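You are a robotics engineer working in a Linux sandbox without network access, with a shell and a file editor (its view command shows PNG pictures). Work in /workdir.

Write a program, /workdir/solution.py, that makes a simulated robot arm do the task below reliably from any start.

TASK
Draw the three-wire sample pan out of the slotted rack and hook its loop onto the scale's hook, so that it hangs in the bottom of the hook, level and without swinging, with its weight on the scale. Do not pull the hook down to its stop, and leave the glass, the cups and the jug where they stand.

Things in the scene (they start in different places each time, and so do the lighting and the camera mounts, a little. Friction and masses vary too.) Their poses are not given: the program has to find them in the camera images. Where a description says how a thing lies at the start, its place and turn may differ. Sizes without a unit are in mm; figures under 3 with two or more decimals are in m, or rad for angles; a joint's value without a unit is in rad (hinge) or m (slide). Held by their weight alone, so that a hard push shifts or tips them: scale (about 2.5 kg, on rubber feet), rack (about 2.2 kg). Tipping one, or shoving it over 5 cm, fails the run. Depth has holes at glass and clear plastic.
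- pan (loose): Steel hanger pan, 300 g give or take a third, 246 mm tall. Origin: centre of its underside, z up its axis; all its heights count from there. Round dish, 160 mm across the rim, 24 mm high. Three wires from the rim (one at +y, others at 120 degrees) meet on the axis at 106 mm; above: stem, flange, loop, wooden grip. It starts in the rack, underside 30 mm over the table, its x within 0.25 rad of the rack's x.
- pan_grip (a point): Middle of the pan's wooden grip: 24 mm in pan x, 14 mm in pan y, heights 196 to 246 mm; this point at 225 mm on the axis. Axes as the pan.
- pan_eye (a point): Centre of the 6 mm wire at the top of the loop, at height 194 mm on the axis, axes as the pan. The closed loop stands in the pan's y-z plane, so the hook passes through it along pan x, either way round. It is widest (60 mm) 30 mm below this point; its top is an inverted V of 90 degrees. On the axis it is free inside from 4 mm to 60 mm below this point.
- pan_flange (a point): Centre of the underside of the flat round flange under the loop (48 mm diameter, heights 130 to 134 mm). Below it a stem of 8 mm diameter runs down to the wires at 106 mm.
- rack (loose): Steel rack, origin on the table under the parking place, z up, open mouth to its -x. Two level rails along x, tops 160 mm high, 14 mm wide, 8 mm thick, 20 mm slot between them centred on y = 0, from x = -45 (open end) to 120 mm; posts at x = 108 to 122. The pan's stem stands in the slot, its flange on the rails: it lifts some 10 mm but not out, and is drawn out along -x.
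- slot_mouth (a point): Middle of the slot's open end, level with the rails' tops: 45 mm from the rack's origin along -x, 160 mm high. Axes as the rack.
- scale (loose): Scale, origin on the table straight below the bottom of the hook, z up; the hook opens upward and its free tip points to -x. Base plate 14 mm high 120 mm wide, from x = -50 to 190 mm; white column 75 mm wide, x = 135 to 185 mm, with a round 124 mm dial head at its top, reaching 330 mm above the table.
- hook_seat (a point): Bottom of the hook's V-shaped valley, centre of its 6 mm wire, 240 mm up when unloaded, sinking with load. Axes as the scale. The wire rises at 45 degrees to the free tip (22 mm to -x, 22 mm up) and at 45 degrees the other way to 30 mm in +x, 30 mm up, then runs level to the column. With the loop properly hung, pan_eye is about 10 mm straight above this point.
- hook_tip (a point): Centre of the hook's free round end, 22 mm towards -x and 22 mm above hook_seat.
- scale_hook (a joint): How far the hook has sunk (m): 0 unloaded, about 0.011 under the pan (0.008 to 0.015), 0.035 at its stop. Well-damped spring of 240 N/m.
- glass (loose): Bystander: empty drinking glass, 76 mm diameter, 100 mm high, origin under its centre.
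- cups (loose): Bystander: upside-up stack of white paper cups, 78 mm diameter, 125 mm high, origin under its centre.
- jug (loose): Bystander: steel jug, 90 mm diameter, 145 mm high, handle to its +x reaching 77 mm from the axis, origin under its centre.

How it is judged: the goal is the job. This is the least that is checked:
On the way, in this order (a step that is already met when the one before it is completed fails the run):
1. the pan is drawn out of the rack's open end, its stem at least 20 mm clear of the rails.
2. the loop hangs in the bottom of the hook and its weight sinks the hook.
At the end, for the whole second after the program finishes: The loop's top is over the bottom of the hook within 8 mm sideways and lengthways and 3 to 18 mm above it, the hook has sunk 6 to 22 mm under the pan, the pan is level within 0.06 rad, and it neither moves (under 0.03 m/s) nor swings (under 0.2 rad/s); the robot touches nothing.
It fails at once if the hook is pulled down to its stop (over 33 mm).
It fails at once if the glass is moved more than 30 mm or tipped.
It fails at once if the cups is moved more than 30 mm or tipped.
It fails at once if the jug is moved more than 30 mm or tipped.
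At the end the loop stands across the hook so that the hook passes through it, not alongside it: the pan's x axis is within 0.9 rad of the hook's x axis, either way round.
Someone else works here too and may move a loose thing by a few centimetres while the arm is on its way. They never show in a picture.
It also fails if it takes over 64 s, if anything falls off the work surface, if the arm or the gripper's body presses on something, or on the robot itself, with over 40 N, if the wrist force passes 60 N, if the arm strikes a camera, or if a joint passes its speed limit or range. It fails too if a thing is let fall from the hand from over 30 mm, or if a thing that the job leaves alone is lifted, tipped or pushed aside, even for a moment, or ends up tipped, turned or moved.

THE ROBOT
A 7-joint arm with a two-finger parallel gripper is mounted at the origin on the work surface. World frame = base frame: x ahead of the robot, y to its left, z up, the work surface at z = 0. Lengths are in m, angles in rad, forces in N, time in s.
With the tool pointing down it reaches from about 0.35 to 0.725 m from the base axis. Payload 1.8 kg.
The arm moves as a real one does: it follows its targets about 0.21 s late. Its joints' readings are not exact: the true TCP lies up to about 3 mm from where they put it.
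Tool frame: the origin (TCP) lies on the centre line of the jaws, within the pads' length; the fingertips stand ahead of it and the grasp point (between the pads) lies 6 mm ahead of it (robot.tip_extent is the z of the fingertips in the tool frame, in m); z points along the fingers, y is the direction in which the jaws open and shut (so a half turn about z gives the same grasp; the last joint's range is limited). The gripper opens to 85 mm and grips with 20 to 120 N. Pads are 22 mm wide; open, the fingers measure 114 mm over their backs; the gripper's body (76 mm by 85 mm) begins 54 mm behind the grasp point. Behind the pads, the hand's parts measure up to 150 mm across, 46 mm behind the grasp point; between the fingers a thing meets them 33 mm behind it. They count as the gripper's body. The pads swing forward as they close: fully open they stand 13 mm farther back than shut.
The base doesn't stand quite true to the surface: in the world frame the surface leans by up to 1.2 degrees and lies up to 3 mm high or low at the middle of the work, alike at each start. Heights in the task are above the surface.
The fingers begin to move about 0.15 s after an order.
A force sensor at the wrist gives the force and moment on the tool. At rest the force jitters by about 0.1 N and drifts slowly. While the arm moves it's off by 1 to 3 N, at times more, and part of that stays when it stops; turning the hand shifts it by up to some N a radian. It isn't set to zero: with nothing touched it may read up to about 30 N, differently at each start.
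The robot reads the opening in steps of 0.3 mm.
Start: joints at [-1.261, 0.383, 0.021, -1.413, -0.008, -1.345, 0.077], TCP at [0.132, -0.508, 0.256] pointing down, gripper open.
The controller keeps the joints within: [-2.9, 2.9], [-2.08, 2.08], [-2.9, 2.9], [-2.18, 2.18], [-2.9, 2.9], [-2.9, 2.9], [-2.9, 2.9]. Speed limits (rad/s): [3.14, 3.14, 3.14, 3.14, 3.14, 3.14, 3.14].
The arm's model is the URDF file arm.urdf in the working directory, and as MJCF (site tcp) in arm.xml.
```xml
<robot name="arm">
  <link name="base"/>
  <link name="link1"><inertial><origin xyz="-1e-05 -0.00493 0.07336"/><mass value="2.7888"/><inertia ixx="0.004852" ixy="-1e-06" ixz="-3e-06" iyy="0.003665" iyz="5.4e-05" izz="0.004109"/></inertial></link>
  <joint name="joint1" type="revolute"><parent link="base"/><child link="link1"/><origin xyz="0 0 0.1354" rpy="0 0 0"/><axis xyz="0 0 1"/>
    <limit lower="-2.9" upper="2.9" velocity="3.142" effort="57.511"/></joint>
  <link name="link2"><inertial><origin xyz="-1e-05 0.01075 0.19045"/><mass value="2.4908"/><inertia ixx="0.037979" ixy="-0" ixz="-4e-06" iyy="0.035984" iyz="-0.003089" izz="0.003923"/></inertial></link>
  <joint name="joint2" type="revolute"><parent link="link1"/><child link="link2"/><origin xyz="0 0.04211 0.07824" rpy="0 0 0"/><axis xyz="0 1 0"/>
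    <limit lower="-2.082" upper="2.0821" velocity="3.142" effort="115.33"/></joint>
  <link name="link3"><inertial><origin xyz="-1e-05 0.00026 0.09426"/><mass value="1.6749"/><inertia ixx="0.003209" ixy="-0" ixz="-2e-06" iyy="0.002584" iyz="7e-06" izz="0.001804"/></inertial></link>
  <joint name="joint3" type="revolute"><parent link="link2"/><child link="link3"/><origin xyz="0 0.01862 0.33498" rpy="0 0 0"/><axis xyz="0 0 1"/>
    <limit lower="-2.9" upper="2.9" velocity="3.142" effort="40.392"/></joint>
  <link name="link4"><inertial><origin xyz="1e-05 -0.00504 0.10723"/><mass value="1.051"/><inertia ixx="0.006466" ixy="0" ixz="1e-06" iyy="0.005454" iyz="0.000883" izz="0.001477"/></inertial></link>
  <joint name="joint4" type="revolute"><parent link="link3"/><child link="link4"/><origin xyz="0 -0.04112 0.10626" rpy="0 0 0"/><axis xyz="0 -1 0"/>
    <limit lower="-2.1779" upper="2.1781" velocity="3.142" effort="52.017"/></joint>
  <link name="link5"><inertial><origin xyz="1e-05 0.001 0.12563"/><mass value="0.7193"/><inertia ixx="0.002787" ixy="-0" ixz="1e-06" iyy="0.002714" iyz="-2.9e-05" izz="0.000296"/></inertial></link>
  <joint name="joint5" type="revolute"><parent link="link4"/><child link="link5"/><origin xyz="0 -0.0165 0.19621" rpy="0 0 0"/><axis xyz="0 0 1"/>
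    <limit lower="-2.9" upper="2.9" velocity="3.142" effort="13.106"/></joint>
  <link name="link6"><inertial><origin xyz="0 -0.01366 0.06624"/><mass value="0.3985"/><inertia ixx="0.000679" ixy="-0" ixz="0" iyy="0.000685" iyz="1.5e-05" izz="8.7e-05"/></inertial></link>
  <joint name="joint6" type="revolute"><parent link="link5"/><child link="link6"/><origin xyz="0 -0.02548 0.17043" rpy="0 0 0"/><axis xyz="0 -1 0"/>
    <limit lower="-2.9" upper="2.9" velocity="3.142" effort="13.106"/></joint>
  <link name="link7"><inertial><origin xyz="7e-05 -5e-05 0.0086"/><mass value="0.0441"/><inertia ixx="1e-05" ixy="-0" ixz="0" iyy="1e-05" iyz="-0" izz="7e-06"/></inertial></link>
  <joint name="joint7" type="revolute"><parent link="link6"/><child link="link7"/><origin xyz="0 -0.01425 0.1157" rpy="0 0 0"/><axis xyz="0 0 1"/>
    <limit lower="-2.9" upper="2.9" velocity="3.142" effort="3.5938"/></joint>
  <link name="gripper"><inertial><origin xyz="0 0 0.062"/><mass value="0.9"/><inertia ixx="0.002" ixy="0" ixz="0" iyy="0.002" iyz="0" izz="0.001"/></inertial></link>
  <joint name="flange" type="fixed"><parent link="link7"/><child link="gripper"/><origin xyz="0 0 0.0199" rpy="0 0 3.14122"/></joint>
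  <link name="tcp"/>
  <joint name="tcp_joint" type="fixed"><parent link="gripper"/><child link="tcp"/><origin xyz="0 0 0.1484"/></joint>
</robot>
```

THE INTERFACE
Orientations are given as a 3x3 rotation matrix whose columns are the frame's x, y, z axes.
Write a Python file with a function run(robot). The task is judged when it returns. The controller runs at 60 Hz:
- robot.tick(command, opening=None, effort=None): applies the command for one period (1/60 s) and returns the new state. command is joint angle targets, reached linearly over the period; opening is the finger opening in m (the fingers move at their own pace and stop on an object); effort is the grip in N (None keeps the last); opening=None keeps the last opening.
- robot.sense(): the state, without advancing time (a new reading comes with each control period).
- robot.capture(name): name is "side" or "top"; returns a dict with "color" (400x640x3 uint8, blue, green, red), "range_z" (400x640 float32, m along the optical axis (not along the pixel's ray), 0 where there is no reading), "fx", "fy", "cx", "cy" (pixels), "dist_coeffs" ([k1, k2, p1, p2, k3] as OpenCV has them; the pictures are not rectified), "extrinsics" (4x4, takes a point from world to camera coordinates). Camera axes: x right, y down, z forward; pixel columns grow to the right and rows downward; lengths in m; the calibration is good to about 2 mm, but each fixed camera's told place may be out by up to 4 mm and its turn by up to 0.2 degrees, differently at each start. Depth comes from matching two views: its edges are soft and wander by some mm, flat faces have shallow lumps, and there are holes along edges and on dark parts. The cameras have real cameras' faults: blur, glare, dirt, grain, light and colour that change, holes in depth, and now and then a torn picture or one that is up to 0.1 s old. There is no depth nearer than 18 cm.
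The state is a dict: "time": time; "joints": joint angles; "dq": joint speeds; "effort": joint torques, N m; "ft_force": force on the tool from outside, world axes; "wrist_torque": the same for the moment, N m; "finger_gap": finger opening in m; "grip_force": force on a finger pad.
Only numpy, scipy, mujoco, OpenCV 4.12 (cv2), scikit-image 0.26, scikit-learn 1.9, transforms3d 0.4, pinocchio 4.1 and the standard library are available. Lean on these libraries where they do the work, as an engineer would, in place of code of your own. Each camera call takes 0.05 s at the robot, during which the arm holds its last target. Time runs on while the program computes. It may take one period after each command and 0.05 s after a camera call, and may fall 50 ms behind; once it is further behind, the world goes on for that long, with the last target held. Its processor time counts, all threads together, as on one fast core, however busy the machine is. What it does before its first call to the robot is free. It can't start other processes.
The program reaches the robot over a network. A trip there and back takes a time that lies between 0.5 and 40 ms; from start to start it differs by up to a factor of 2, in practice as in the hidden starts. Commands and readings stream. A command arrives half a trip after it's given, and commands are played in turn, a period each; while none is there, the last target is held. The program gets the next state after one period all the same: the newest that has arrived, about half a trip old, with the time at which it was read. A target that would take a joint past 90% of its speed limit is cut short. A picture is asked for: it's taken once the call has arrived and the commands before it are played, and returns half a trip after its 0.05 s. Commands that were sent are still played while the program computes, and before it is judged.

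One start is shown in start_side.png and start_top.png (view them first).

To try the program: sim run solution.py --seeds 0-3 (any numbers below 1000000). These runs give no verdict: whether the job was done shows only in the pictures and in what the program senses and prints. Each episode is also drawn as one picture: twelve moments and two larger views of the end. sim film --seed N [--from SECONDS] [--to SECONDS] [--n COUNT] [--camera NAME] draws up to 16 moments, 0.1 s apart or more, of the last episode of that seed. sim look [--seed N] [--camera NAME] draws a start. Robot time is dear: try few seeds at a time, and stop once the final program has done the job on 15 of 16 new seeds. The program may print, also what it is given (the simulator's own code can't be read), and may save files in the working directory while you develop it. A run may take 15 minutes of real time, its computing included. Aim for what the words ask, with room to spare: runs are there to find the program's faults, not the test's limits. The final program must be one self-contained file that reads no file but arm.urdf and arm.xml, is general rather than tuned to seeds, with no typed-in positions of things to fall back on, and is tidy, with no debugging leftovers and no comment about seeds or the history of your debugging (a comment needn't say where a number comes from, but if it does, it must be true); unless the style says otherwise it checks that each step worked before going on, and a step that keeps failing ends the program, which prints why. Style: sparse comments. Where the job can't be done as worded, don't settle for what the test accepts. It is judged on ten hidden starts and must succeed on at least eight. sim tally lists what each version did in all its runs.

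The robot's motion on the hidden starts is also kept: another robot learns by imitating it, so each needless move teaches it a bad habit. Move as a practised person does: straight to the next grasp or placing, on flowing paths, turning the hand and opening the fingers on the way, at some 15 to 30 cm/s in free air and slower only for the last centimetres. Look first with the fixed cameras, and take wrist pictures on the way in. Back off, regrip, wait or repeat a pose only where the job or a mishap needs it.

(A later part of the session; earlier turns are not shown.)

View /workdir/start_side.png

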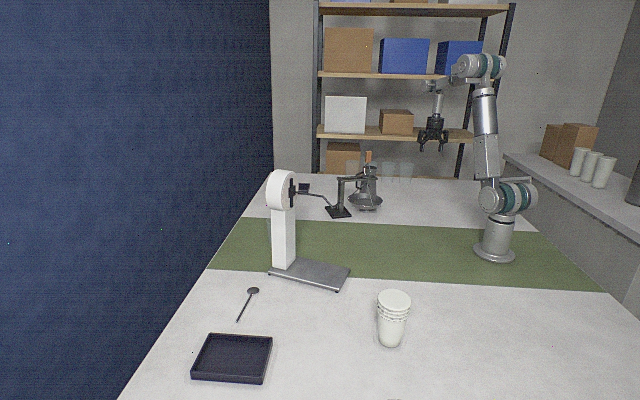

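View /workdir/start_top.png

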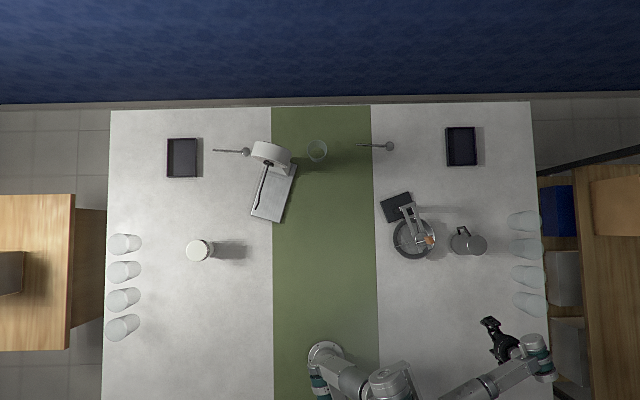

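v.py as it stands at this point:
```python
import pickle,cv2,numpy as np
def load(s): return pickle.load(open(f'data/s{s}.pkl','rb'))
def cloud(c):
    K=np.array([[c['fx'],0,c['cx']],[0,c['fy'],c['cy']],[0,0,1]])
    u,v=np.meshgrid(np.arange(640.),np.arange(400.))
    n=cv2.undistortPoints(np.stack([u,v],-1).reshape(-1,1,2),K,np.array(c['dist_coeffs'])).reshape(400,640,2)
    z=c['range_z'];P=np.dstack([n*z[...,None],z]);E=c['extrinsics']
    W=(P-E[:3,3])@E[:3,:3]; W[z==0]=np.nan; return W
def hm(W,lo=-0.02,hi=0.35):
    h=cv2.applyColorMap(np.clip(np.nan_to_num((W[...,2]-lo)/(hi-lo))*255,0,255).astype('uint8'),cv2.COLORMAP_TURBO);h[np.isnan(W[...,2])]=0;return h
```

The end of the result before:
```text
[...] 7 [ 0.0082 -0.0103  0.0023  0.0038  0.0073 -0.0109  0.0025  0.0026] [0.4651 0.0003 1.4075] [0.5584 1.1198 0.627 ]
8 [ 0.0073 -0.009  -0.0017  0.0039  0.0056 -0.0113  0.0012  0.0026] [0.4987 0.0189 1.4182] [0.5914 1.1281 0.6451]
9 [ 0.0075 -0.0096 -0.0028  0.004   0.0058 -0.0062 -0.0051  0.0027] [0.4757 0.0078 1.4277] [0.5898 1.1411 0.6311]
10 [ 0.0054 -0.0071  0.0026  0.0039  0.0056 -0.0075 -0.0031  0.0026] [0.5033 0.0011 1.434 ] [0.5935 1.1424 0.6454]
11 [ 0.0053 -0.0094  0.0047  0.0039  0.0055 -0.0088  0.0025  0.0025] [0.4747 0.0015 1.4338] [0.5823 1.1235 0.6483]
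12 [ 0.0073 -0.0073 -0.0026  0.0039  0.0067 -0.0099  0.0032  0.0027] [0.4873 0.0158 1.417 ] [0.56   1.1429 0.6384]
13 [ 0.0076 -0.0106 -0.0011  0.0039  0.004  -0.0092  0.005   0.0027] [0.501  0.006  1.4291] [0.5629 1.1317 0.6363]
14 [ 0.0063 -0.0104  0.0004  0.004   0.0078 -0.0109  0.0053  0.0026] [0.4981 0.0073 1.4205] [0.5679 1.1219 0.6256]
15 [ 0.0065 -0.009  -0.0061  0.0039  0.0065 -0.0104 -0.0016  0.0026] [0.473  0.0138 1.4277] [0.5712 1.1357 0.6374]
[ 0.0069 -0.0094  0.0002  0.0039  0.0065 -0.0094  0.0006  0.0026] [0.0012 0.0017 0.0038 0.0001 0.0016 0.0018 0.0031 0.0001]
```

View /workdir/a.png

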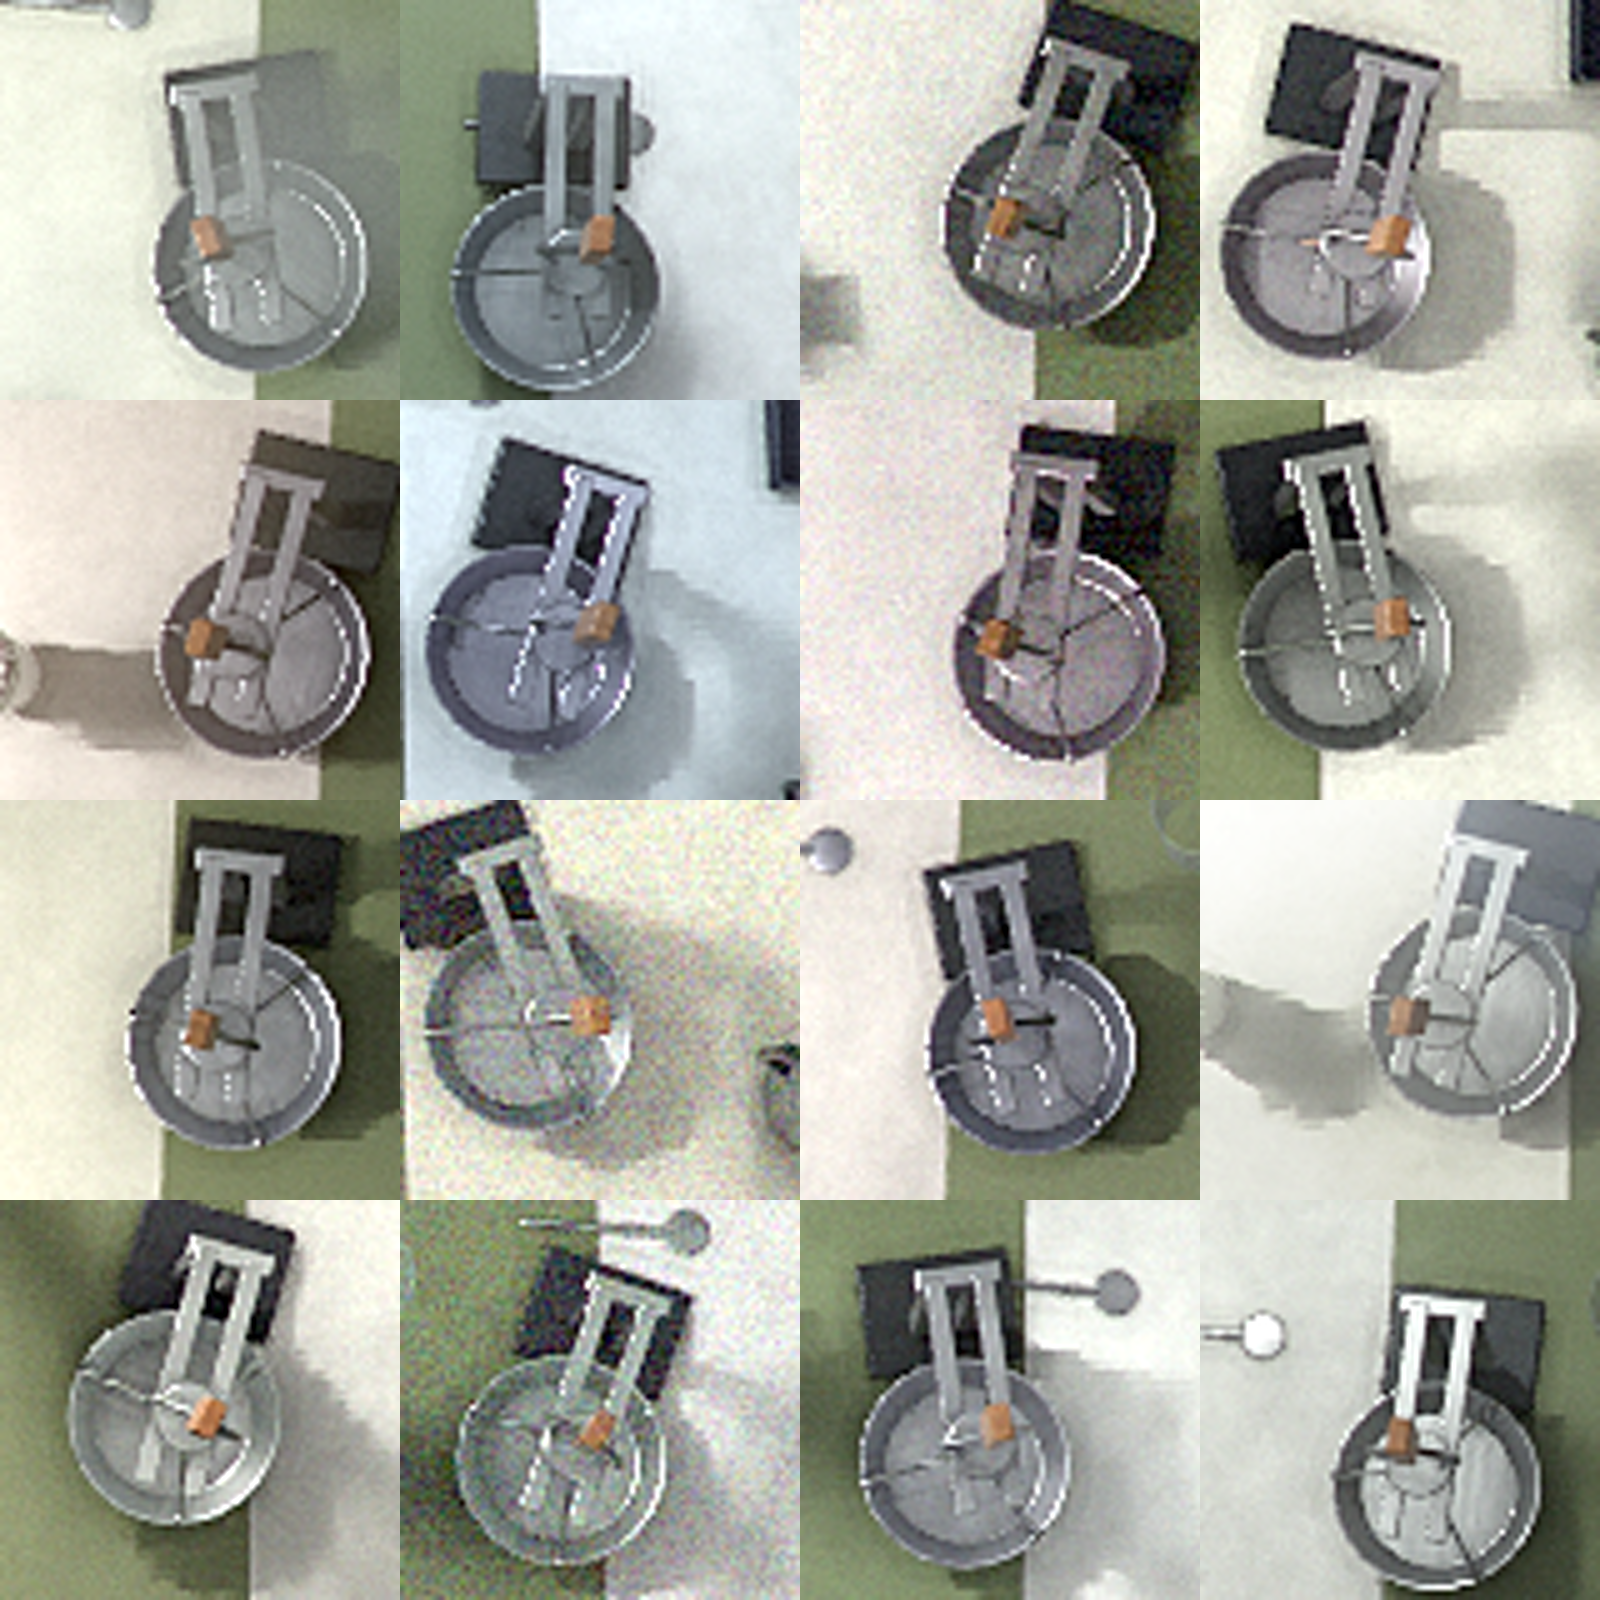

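```bash
cd /workdir; cat > per.py <<'E'
import cv2
import mujoco
import numpy as np
from scipy.spatial.transform import Rotation

cv2.setNumThreads(1)

RAIL_TOP = 0.160
RAIL_END = -0.045
PARKED = 0.030
GRIP_MIDDLE = 0.221
EYE = 0.194
SEAT = 0.240
HEAD_X = 0.160
HOOK = [(-0.022, 0, 0.262), (0, 0, SEAT), (0.030, 0, 0.270), (0.120, 0, 0.270)]
EDGE, DARK_WIRE, WIRE, DARK_END = range(4)


class Failure(Exception):
    pass


def turn(yaw):
    c, s = np.cos(yaw), np.sin(yaw)
    return np.array([[c, -s, 0], [s, c, 0], [0, 0, 1]])


def place(points, pose):
    """Poses are (x, y, z, yaw) in the table's frame."""
    return np.asarray(points, float) @ turn(pose[3]).T + pose[:3]


def shifted(pose, x=0.0, y=0.0, z=0.0):
    return np.append(place([x, y, z], pose), pose[3])


def line(a, b, kind, count):
    """Shapes are rows of point, tangent and the kind of mark left in a picture."""
    a, b = np.array(a, float), np.array(b, float)
    along = (np.arange(count)[:, None] + 0.5) / count
    return np.c_[a + along * (b - a), np.tile((b - a) / np.linalg.norm(b - a), (count, 1)), np.full(count, kind)]


def ring(radius, z, count):
    a = np.arange(count) * 2 * np.pi / count
    return np.c_[radius * np.cos(a), radius * np.sin(a), np.full(count, z),
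                 -np.sin(a), np.cos(a), np.zeros(count), np.full(count, EDGE)]


RAILS = np.vstack([line((0.028, y, RAIL_TOP), (0.106, y, RAIL_TOP), EDGE, 16) for y in (-0.024, -0.010, 0.010, 0.024)]
                  + [line((0.122, -0.026, RAIL_TOP), (0.122, 0.026, RAIL_TOP), EDGE, 10),
                     line((0.108, -0.008, RAIL_TOP), (0.108, 0.008, RAIL_TOP), EDGE, 4)])
RIM = ring(0.081, 0.024, 90)
PAN_WIRES = np.vstack([line((0.078 * np.cos(a), 0.078 * np.sin(a), 0.026), (0.01 * np.cos(a), 0.01 * np.sin(a), 0.096), WIRE, 18)
                       for a in np.radians([90, 210, 330])]
                      + [line((0, 0.030 * s, 0.164), (0, 0.008 * s, 0.186), WIRE, 7) for s in (-1, 1)])
HOOK_WIRE = np.vstack([line(a, b, DARK_WIRE, n) for a, b, n in zip(HOOK, HOOK[1:], (10, 14, 24))])
HOOK_END = np.tile([-0.0245, 0, 0.263, 0, 1, 0, DARK_END], (4, 1))


class View:
    """One picture, with its camera placed in the table's frame."""

    rays = {}

    def __init__(self, name, shot, table, arm_spheres):
        self.name = name
        self.color, self.depth = shot["color"], shot["range_z"]
        self.K = np.array([[shot["fx"], 0, shot["cx"]], [0, shot["fy"], shot["cy"]], [0, 0, 1]])
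        self.dist = np.asarray(shot["dist_coeffs"], float)
        pose = shot["extrinsics"] @ table
        self.R, self.t = pose[:3, :3], pose[:3, 3]
        self.origin = -self.R.T @ self.t
        self.arm = np.zeros(self.depth.shape, np.uint8)
        for pixel, sphere in zip(self.project(arm_spheres[:, :3]), arm_spheres):
            radius = sphere[3] * self.K[0, 0] / (self.R[2] @ sphere[:3] + self.t[2])
            cv2.circle(self.arm, (round(pixel[0]), round(pixel[1])), round(radius), 1, -1)

    def project(self, points):
        camera = np.reshape(points, (-1, 3)) @ self.R.T + self.t
        x, y = (camera[:, :2] / camera[:, 2:]).T
        k1, k2, p1, p2, k3 = self.dist
        r = np.minimum(x * x + y * y, 1.2)
        radial = 1 + r * (k1 + r * (k2 + r * k3))
        bent = np.c_[x * radial + 2 * p1 * x * y + p2 * (r + 2 * x * x), y * radial + p1 * (r + 2 * y * y) + 2 * p2 * x * y]
        return bent * np.diag(self.K)[:2] + self.K[:2, 2]

    def directions(self, pixels):
        flat = cv2.undistortPoints(np.reshape(pixels, (-1, 1, 2)).astype(float), self.K, self.dist)[:, 0]
        return np.c_[flat, np.ones(len(flat))]

    def at_height(self, pixel, z):
        ray = self.directions(pixel)[0] @ self.R
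        return self.origin + ray * (z - self.origin[2]) / ray[2]

    def cloud(self):
        """Depth points in front of the robot, without the arm, from every second pixel."""
        if self.name not in View.rays:
            rows, cols = np.mgrid[:self.depth.shape[0]:2, :self.depth.shape[1]:2]
            View.rays[self.name] = self.directions(np.dstack([cols, rows]))
        depth = self.depth[::2, ::2].ravel()
        good = (depth > 0) & (self.arm[::2, ::2].ravel() == 0)
        points = (View.rays[self.name][good] * depth[good, None]) @ self.R + self.origin
        return points[(points[:, 0] > 0.18) & (points[:, 0] < 0.9) & (abs(points[:, 1]) < 0.6)]

    def sample(self, image, pixels):
        return cv2.remap(image, pixels.astype(np.float32), None, cv2.INTER_CUBIC, borderMode=cv2.BORDER_REPLICATE)

    def fit(self, shape, pose, spans, steps=11):
        """Grid search for the best match within +-spans (own x, y, z, yaw); returns pose, match and share in view."""
        points = place(shape[:, :3], pose)
        pixels = self.project(points)
        tangent = self.project(points + 1e-3 * shape[:, 3:6] @ turn(pose[3]).T) - pixels
        normal = tangent[:, ::-1] * [1, -1] / np.linalg.norm(tangent, axis=1, keepdims=True)
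        moves = [*turn(pose[3]).T, np.cross([0, 0, 1], points - pose[:3])]
        slope = np.array([((self.project(points + 1e-3 * m) - pixels) * normal).sum(1) * 1e3 for m in moves])
        free = self.sample(self.arm, pixels[None])[0] == 0
        if free.sum() < 8:
            return pose, 0.0, 0.0
        pixels, normal, slope, kind = pixels[free], normal[free], slope[:, free], shape[free, 6:]

        fine = 8
        half = int((np.array(spans) @ abs(slope)).max() * fine) + 2
        across = np.arange(-half - 2 * fine, half + 2 * fine + 1) / fine
        raw = self.sample(self.color, pixels[:, None] + across[:, None] * normal[:, None])
        strip = cv2.GaussianBlur(np.log(raw.astype(np.float32) + 20), (0, 0), 0.35 * fine, sigmaY=0.01)
        gray = strip.mean(2)

        def off(image, pixels_aside):
            start = 2 * fine + round(pixels_aside * fine)
            return image[:, start:start + 2 * half + 1]

        left, middle, right = off(gray, -2), off(gray, 0), off(gray, 2)
        step = off(strip, 0.75) - off(strip, -0.75)
        valley = (left + right) / 2 - middle - abs(left - right) / 4
        response = np.select([kind == EDGE, kind == DARK_WIRE, kind == WIRE],
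                             [np.sqrt((step ** 2).mean(2)), valley, abs((left + right) / 2 - middle) - abs(left - right) / 2],
                             (right - left) * np.sign(-slope[0])[:, None])
        response = np.maximum(response, 0)
        response /= response + np.where(kind == WIRE, 0.15, 0.4)

        axes = [np.linspace(-s, s, steps) if s else [0.0] for s in spans]
        grid = np.stack(np.meshgrid(*axes), -1).reshape(-1, 4)
        index = (grid @ slope * fine + (half + 0.5)).astype(np.int32) + np.arange(len(pixels)) * response.shape[1]
        score = response.ravel()[index].mean(1)
        best = grid[score.argmax()]
        return shifted(pose, *best[:3]) + [0, 0, 0, best[3]], score.max(), free.mean()

    def refine(self, shape, pose, spans, steps=11):
        for shrink in (1.0, 0.3, 0.1):
            pose, match, share = self.fit(shape, pose, np.multiply(spans, shrink), steps if shrink == 1 else 9)
        return pose, match, share


def find_table(views):
    """The surface's frame in the robot's, from the plane that the cameras see."""
    planes = []
    for view in views:
        points = view.cloud()[::3]
        terms = np.c_[points[:, :2], np.ones(len(points))]
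        plane = np.zeros(3)
        for band in (0.03, 0.012, 0.008):
            near = abs(points[:, 2] - terms @ plane) < band
            plane = np.linalg.lstsq(terms[near], points[near, 2], rcond=None)[0]
        planes.append(plane)
    a, b, c = np.mean(planes, 0)
    table = np.eye(4)
    table[:3, :3] = Rotation.from_rotvec([b, -a, 0]).as_matrix()
    table[2, 3] = c
    return table


def find_grip(top):
    """The wooden grip is the one orange thing within reach."""
    z = PARKED + GRIP_MIDDLE
    corners = top.project([(x, y, z) for x in (0.33, 0.78) for y in (-0.45, 0.45)])
    (u0, v0), (u1, v1) = corners.min(0).astype(int), corners.max(0).astype(int)
    log = np.log(top.color[v0:v1, u0:u1].astype(np.float32) + 15)
    warmth = 2 * log[..., 2] - 1.5 * log[..., 1] - 0.5 * log[..., 0]
    warmth = (warmth - np.median(warmth[::4, ::4])) * (1 - top.arm[v0:v1, u0:u1])
    _, peak, _, (u, v) = cv2.minMaxLoc(cv2.GaussianBlur(warmth, (0, 0), 2))
    if peak < 0.15:
        raise Failure("the pan's grip is not in sight")
    rows, cols = np.nonzero(cv2.GaussianBlur(warmth, (0, 0), 0.8) > peak / 2)
    near = np.hypot(cols - u, rows - v) < 10
    return top.at_height([cols[near].mean() + u0, rows[near].mean() + v0], z), peak


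def find_rack(top, cloud):
    grip, peak = find_grip(top)
    offset = cloud[:, :2] - grip[:2]
    distance = np.linalg.norm(offset, axis=1)
    rails = offset[(abs(cloud[:, 2] - RAIL_TOP + 0.01) < 0.025) & (distance > 0.06) & (distance < 0.13)]
    if len(rails) < 6:
        raise Failure("the rack's rails are not in sight")
    heading = np.median(rails, 0)
    rack = np.array([grip[0], grip[1], 0, np.arctan2(heading[1], heading[0])])
    rack, *_ = top.fit(RAILS, rack, (0, 0, 0, 0.25), 41)
    rack, match, share = top.refine(RAILS, rack, (0.008, 0.005, 0, 0.06))
    pan, m2, s2 = top.refine(RIM, np.array([grip[0], grip[1], PARKED, rack[3]]), (0.008, 0.008, 0, 0), 17)
    pan, m3, _ = top.refine(PAN_WIRES, pan, (0, 0, 0, 0.28), 41)
    return rack, pan, grip, (peak, match, m2, m3)


def find_scale(top, cloud):
    high = cloud[(cloud[:, 2] > 0.29) & (cloud[:, 2] < 0.35)]
    if len(high) < 20:
        raise Failure("the scale's head is not in sight")
    head = np.median(high, 0)
    head = high[np.linalg.norm(high - head, axis=1) < 0.08].mean(0)
    shape = HOOK_WIRE.copy()
    shape[:, 0] -= HEAD_X
    tries = [top.fit(shape, np.array([head[0], head[1], 0, yaw]), (0, 0.010, 0, 0.1)) for yaw in np.arange(-0.8, 0.9, 0.16)]
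    pose = max(tries, key=lambda t: t[1])[0]
    pose = shifted(pose, -HEAD_X)
    p0 = pose
    pose, match, share = top.refine(np.vstack([HOOK_WIRE, HOOK_END]), pose, (0.012, 0.004, 0, 0.04))
    return pose, p0, match
E
cat > t1.py <<'E'
from per import *
from v import load
import time
np.set_printoptions(precision=1,suppress=True,linewidth=200)
none=np.array([[0.13,-.5,.3,.1],[0.13,-.5,.5,.1]])
def crop(v,shapes,c,w=40,k=5):
    u,vv=v.project(c)[0].astype(int)
    im=v.color[vv-w:vv+w,u-w:u+w].astype(float);im=np.clip(im/np.percentile(im,98)*255,0,255).astype('uint8')
    im=cv2.resize(im,None,fx=k,fy=k,interpolation=cv2.INTER_CUBIC)
    for sh,p in shapes:
        for q in v.project(place(sh[:,:3],p)): cv2.circle(im,tuple(np.round((q-[u-w,vv-w]+.5)*k-.5).astype(int).tolist()),1,(0,0,255),-1)
    return im
def grid(R,n=4): return np.vstack([np.hstack(R[i*n:i*n+n]) for i in range(len(R)//n)])
if __name__=='__main__':
  A=[];B=[];C=[]
  for s in range(16):
    d=load(s);T=find_table([View(c['name'],c,np.eye(4),none) for c in d[:2]])
    for i in (0,2,4):
        t0=time.process_time()
        top=View('top',d[i],T,none);side=View('side',d[i+1],T,none);cl=top.cloud();t1=time.process_time()
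        rack,pan,grip,m=find_rack(top,cl);t2=time.process_time();sc,p0,m2=find_scale(top,cl);t3=time.process_time()
        s2,m3,_=side.refine(HOOK_WIRE,sc,(.014,0,.012,0),19)
        print(s,rack*1e3,'pan-rack',(pan-rack)[[0,1,3]]*1e3,'grip-pan',(grip-pan[:3])[:2]*1e3,np.array(m)*100,'|',sc*1e3,(p0-sc)[[0,1,3]]*1e3,'side',(s2-sc)[[0,2]]*1e3,np.array([m2,m3])*100,np.diff([t0,t1,t2,t3])*1e3)
    A.append(crop(top,[(RAILS,rack),(RIM[::2],pan),(PAN_WIRES[::2],pan)],place([.03,0,.12],rack)))
    B.append(crop(top,[(HOOK_WIRE[::3],sc),(HOOK_END,sc)],place([.08,0,.25],sc)))
    C.append(crop(side,[(HOOK_WIRE[::3],s2)],place([.06,0,.25],sc)))
  for n,R in zip('abc',(A,B,C)): cv2.imwrite(n+'.png',grid(R))
E
OMP_NUM_THREADS=1 python t1.py
```

View /workdir/a.png

View /workdir/b.png

```text
0 [609.1 190.5   0.  161.2] pan-rack [ -8.5  -2.1 182. ] grip-pan [1.  4.8] [32.  39.1 35.1 27.7] | [ 594.8 -302.6    0.  -339. ] [-4.2  1.7 -1. ] side [-0.3 -0.4] [75.  33.5] [ 2.7 15.2 14.7]
0 [609.5 190.2   0.  166. ] pan-rack [ -8.7  -1.5 175. ] grip-pan [1.  4.6] [32.4 38.9 35.1 26.4] | [ 595.5 -302.6    0.  -342. ] [-6.6  1.9 22. ] side [-0.3 -0.4] [75.  33.7] [ 2.8 11.9 14.6]
0 [609.5 190.4   0.  164.1] pan-rack [ -8.5  -1.6 175. ] grip-pan [0.3 4.5] [32.5 39.1 35.1 26.1] | [ 594.7 -302.3    0.  -341. ] [-4.6  2.2  1. ] side [ 0.3 -0.6] [75.3 33.5] [ 2.4 11.2 14.4]
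1 [ 690.7 -191.5    0.   -65.9] pan-rack [-12.2   2.5 -77. ] grip-pan [ 2.4 -3.8] [53.4 57.2 41.4 40.5] | [596.9 305.2   0.  308. ] [-2.5 -0.1 -8. ] side [ 7.1 -1.6] [57.2 52.1] [ 2.6 12.1 14.6]
1 [ 690.9 -191.9    0.   -59.5] pan-rack [-12.2   2.8 -77. ] grip-pan [ 2.  -3.5] [53.5 57.2 40.9 40.6] | [597.1 305.6   0.  306. ] [-3.7 -1.2 -6. ] side [ 7.1 -1.6] [57.3 51.5] [ 2.6 11.9 14.3]
1 [ 690.9 -192.5    0.   -52.6] pan-rack [-12.4   3.6 -91. ] grip-pan [ 2.4 -3.9] [53.4 57.  40.7 39.8] | [598.  305.5   0.  309. ] [-5.  -1.1 -9. ] side [ 6.3 -1.6] [57.5 50.4] [ 2.5 11.6 14.2]
2 [ 515.2  186.6    0.  -323.7] pan-rack [-4.4 -5.1  7. ] grip-pan [1.2 6.1] [57.2 56.4 49.  35.1] | [ 602.5 -171.     0.  -288. ] [-7.   1.8  8. ] side [ 3.7 -7.7] [74.9 38.5] [ 1.8 11.1 14.4]
2 [ 515.2  186.2    0.  -317.2] pan-rack [-5.1 -5.4 -7. ] grip-pan [1.9 7.6] [57.6 56.3 49.9 32. ] | [ 602.3 -171.4    0.  -284. ] [ -7.7   2.6 -16. ] side [ 3.7 -7.7] [75.  38.9] [ 2.  10.9 14.5]
2 [ 515.4  187.1    0.  -328.6] pan-rack [-5.1 -6.3  7. ] grip-pan [1.2 6.8] [59.2 57.  49.3 31.1] | [ 602.2 -171.     0.  -287. ] [-8.6  2.6  7. ] side [ 3.7 -7.7] [74.8 38.5] [ 1.9 11.3 14.7]
3 [ 594.6 -294.3    0.  -235. ] pan-rack [-11.1  -2.9  21. ] grip-pan [0.4 3.6] [54.2 62.  41.2 31.1] | [597.1 335.1   0.   51. ] [ -3.   -0.2 -11. ] side [-0.7 -2.7] [67.7 46.6] [ 1.9 11.3 14.6]
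3 [ 594.4 -294.4    0.  -235.9] pan-rack [ -10.5   -3.  -196. ] grip-pan [-0.1  3.9] [56.1 62.3 40.3 30.4] | [596.8 335.    0.   52. ] [ -3.6   0.  -12. ] side [ 0.  -2.4] [67.6 46.7] [ 2.  11.4 14.9]
3 [ 594.3 -294.4    0.  -233.4] pan-rack [ -10.7   -3.1 -189. ] grip-pan [0.3 3.8] [54.5 62.2 41.  32.3] | [596.5 335.3   0.   50. ] [-3.  -0.6 10. ] side [ 0.  -2.4] [67.7 47.2] [ 2.  11.6 14.8]
4 [ 536.8  236.     0.  -252.7] pan-rack [ -4.5  -0.6 -21. ] grip-pan [0.1 2.7] [48.8 49.8 47.  40.9] | [ 605.2 -308.1    0.  -298. ] [-7.   1.7 -2. ] side [ 8.4 -1.9] [71.6 27.1] [ 1.9 11.4 14.4]
4 [ 536.7  236.2    0.  -252.1] pan-rack [ -4.8  -1.1 -35. ] grip-pan [0.4 3.2] [48.5 49.5 46.9 39.4] | [ 604.5 -307.7    0.  -298. ] [-4.1  1.  -2. ] side [ 8.9 -1.9] [71.5 26.9] [ 1.9 12.2 15.1]
4 [ 536.5  236.3    0.  -256. ] pan-rack [ -4.5  -1.  -14. ] grip-pan [0.4 3.2] [49.1 49.9 46.9 40.7] | [ 604.4 -307.7    0.  -296. ] [-4.8  1.8 -4. ] side [ 8.4 -1.9] [71.1 26. ] [ 2.1 11.5 14.7]
5 [ 590.1 -284.4    0.  -330.8] pan-rack [   2.7   -6.2 -126. ] grip-pan [2.8 2.6] [50.  62.1 39.  27.4] | [ 628.   186.6    0.  -156. ] [-6.5  1.1 -4. ] side [-4.1 -8.3] [72.7 43.2] [ 1.9 11.4 14.8]
5 [ 590.1 -284.2    0.  -327.7] pan-rack [ 3.1 -6.4 28. ] grip-pan [2.6 2.7] [50.3 62.3 39.3 31.9] | [ 626.9  186.6    0.  -157. ] [-3.6  0.2 -3. ] side [-3.1 -8.4] [73.  42.2] [ 2.  11.2 14.8]
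5 [ 590.2 -284.3    0.  -327. ] pan-rack [ 3.1 -6.4 28. ] grip-pan [2.6 2.7] [49.7 62.3 39.  31.6] | [ 626.6  186.8    0.  -158. ] [-2.9  0.8 -2. ] side [-3.1 -8.7] [73.2 43.6] [ 2.  11.2 14.7]
6 [ 574.9  231.3    0.  -122.5] pan-rack [   7.1   -6.5 -287. ] grip-pan [-3.3  4.6] [60.4 47.4 49.8 38.5] | [ 566.1 -245.5    0.   -83. ] [-4.2 -0.1  3. ] side [ 4.7 -1. ] [78.3 27.8] [ 2.  11.  14.4]
6 [ 575.1  230.4    0.  -112.2] pan-rack [   4.8   -3.8 -280. ] grip-pan [-1.5  3. ] [65.4 46.9 49.3 38.7] | [ 565.8 -245.3    0.   -84. ] [-5.4  0.3  4. ] side [ 4.7 -1. ] [78.2 25.6] [ 2.  10.9 14.6]
6 [ 575.3  231.4    0.  -124.2] pan-rack [   6.8   -7.  -294. ] grip-pan [-3.5  5.5] [63.6 47.6 49.3 36.4] | [ 566.4 -245.6    0.   -81. ] [-4.5  0.5  1. ] side [ 4.1 -1. ] [78.2 26.1] [ 1.9 11.2 16. ]
7 [ 594.4 -207.4    0.   223.4] pan-rack [ -1.8  -7.6 -84. ] grip-pan [-1.9  3. ] [52.6 65.3 34.  26.4] | [ 455.3  193.5    0.  -195. ] [-3.4 -0.1 -5. ] side [ 3.7 -2.4] [78.  67.6] [ 2.1 12.1 15.2]
7 [ 594.1 -207.5    0.   219.4] pan-rack [  -5.5   -2.8 -126. ] grip-pan [ 1.4 -1.7] [52.8 65.8 34.5 31.3] | [ 455.5  193.4    0.  -192. ] [-3.8  0.8 12. ] side [ 3.1 -2.4] [78.  67.1] [ 2.  11.5 15.1]
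7 [ 593.8 -207.3    0.   217.5] pan-rack [  -5.2   -2.5 -112. ] grip-pan [ 1.5 -2.1] [52.6 65.3 34.7 29.7] | [ 455.7  193.1    0.  -191. ] [-3.2  0.9 11. ] side [ 3.1 -2.4] [78.  67.5] [ 2.  11.6 15.4]
8 [ 560.7  142.9    0.  -106.5] pan-rack [  -6.6   -1.6 -147. ] grip-pan [0.2 1.6] [47.8 59.  49.7 34.4] | [ 463.  -234.7    0.   197. ] [-2.7 -0.1  3. ] side [-1.5  3.7] [67.8 41.9] [ 2.  11.5 15.1]
8 [ 560.7  143.2    0.  -107.5] pan-rack [  -6.8   -2.2 -147. ] grip-pan [0.4 2. ] [48.4 59.2 49.6 35.3] | [ 463.1 -234.7    0.   197. ] [-3.5 -0.7  3. ] side [-1.5  3.7] [68.  41.9] [ 1.9 11.2 14.8]
8 [560.5 142.5   0.  -96.4] pan-rack [  -6.3   -1.2 -154. ] grip-pan [0.2 1.6] [48.1 59.1 49.3 34.6] | [ 463.7 -234.4    0.   196. ] [-3.9 -1.8  4. ] side [-2.6  3.7] [67.8 42. ] [ 1.9 11.1 15.1]
9 [ 521.6 -286.     0.   304.7] pan-rack [  -6.6   -6.1 -266. ] grip-pan [0.3 4.5] [58.3 52.7 35.6 25.4] | [606.9 346.1   0.  186. ] [-4.5 -0.5 -6. ] side [-2.6 -2.7] [74.4 51.6] [ 1.8 11.2 14.3]
9 [ 521.4 -285.6    0.   294.8] pan-rack [  -6.7   -5.5 -252. ] grip-pan [0.6 2.9] [55.4 52.9 35.3 24.8] | [607.6 346.    0.  190. ] [ -6.2  -1.  -10. ] side [-3.1 -2.7] [73.6 52.6] [ 1.9 10.9 14.3]
9 [ 520.8 -284.1    0.   275.1] pan-rack [  -5.5   -8.  -217. ] grip-pan [-0.7  4. ] [56.2 53.  36.2 26.8] | [607.3 346.4   0.  186. ] [-5.5 -1.7 -6. ] side [-3.1 -2.7] [73.2 51.8] [ 1.9 10.8 14.8]
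10 [640.4 130.3   0.  221.7] pan-rack [ 0.9  0.6 56. ] grip-pan [1.  0.8] [52.6 60.6 48.  40.1] | [ 531.5 -350.1    0.  -254. ] [-7.5  0.8 14. ] side [ 2.  -3.3] [70.9 24.1] [ 1.8 11.2 15. ]
10 [640.1 130.8   0.  215.1] pan-rack [ 1.2  0.2 63. ] grip-pan [1.  0.8] [53.2 60.8 47.9 40.7] | [ 531.7 -350.2    0.  -254. ] [-6.9  1.9 14. ] side [ 1.8 -3.3] [70.9 24.5] [ 2.  10.9 14.2]
10 [640.2 130.2   0.  218.5] pan-rack [ 1.1  0.8 63. ] grip-pan [1.  0.8] [52.8 60.8 48.3 39.8] | [ 532.3 -350.4    0.  -254. ] [-8.3  2.6 14. ] side [ 1.5 -3.3] [71.2 24.1] [ 1.9 10.7 14.1]
11 [ 473.7  266.1    0.  -285.8] pan-rack [-1.6 -3.3 70. ] grip-pan [-1.7  3.4] [32.8 42.6 34.  34.6] | [ 438.6 -146.     0.  -335. ] [-4.1  1.8 -5. ] side [ 7.7 -2.7] [66.9 43. ] [ 2.  11.5 14.8]
11 [ 473.9  265.8    0.  -285. ] pan-rack [-2.9 -1.5 91. ] grip-pan [-0.6  2.3] [32.4 43.2 33.5 36.2] | [ 439.3 -146.     0.  -336. ] [-4.3  1.2 16. ] side [ 6.7 -2.7] [66.6 43.3] [ 1.9 11.  15. ]
11 [ 473.7  266.     0.  -287.1] pan-rack [-0.3 -5.3 49. ] grip-pan [-3.   5.5] [29.7 39.3 28.8 27.5] | [ 439.1 -146.     0.  -334. ] [-4.8  1.6 14. ] side [ 7.  -2.4] [66.7 43.7] [ 1.9 11.3 14.9]
12 [ 492.1 -132.     0.  -273.1] pan-rack [  -0.   -3. -196.] grip-pan [-1.2 -0.5] [61.8 64.4 47.7 41.7] | [ 646.1  148.6    0.  -226. ] [-5.9  1.2  6. ] side [-9.1 12.9] [78.4 31.6] [ 1.9 11.4 14.6]
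12 [ 492.2 -132.     0.  -273. ] pan-rack [  -0.1   -2.4 -196. ] grip-pan [-1.1 -1.1] [61.8 64.3 47.3 41.2] | [ 646.2  148.6    0.  -225. ] [ -5.7   2.1 -15. ] side [-8.1 12. ] [78.5 30.9] [ 1.9 10.7 14.7]
12 [ 492.3 -132.1    0.  -270. ] pan-rack [  -0.2   -2.2 -196. ] grip-pan [-1.1 -1.1] [61.6 64.5 47.8 41.7] | [ 645.7  148.8    0.  -228. ] [ -6.   2. -12.] side [-8.6 12.9] [78.7 29.7] [ 1.9 10.8 14.4]
13 [ 628.2 -158.7    0.  -347.9] pan-rack [   2.1   -1.9 -231. ] grip-pan [ 1.  -1.2] [50.4 58.8 47.4 36.9] | [ 568.8  169.5    0.  -172. ] [-2.7  0.2 12. ] side [-1.2 -0.3] [73.5 51.6] [ 1.8 11.5 14.7]
13 [ 628.5 -158.     0.  -356. ] pan-rack [   1.4   -2.2 -203. ] grip-pan [ 1.9 -2.2] [48.3 58.3 47.3 33.1] | [ 568.7  169.4    0.  -171. ] [-3.2  0.9 11. ] side [-1.2 -0.3] [73.1 50.5] [ 1.9 10.9 14.6]
13 [ 628.5 -158.     0.  -356.2] pan-rack [   1.8   -2.4 -210. ] grip-pan [ 0.9 -2.2] [49.1 58.6 47.5 35.6] | [ 568.3  169.4    0.  -170. ] [-2.4  0.5 10. ] side [-1.2 -0.3] [73.1 51. ] [ 2.  11.5 14.5]
14 [ 670.9 -144.8    0.   151.3] pan-rack [-4.6 -0.2 77. ] grip-pan [ 1.7 -1.6] [51.3 63.  42.7 32.8] | [657.2 165.2   0.  247. ] [-4.6 -0.3 -7. ] side [ 6. -1.] [73.3 65.1] [ 1.9 11.3 14.9]
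14 [ 671.2 -145.     0.   153.7] pan-rack [-4.8  0.  70. ] grip-pan [ 1.7 -1.6] [51.6 62.8 43.2 32.9] | [657.7 165.4   0.  249. ] [-4.8 -0.5 -9. ] side [ 5.7 -0.7] [73.1 64.6] [ 1.9 10.9 14.4]
14 [ 670.7 -144.9    0.   154.2] pan-rack [-4.2 -0.1 70. ] grip-pan [ 1.4 -1. ] [50.9 63.1 43.4 32.1] | [657.2 165.5   0.  247. ] [-4.3 -1.4 -7. ] side [ 6.4 -0.7] [73.  66.3] [ 1.9 10.7 14.5]
15 [ 674.4  156.5    0.  -116. ] pan-rack [ 0.8 -0.7 28. ] grip-pan [2.4 1.7] [45.3 68.  52.  44.8] | [ 491.  -274.8    0.  -326. ] [-6.4  1.6  6. ] side [-3.3  1.9] [67.  38.1] [ 1.9 11.2 14.6]
15 [ 674.4  156.5    0.  -118.8] pan-rack [ 0.8 -0.5 28. ] grip-pan [2.4 1.5] [45.  68.  51.9 44.8] | [ 490.8 -274.6    0.  -329. ] [-6.3  2.1  9. ] side [-3.3  1.9] [67.  39.3] [ 1.9 10.9 14.7]
15 [ 673.9  156.5    0.  -113.6] pan-rack [ 1.  -0.7 28. ] grip-pan [2.4 1.7] [45.3 68.2 51.9 45.2] | [ 491.2 -274.9    0.  -328. ] [-6.2  2.2  8. ] side [-3.9  1.9] [66.9 38.5] [ 1.9 11.  15.1]
```

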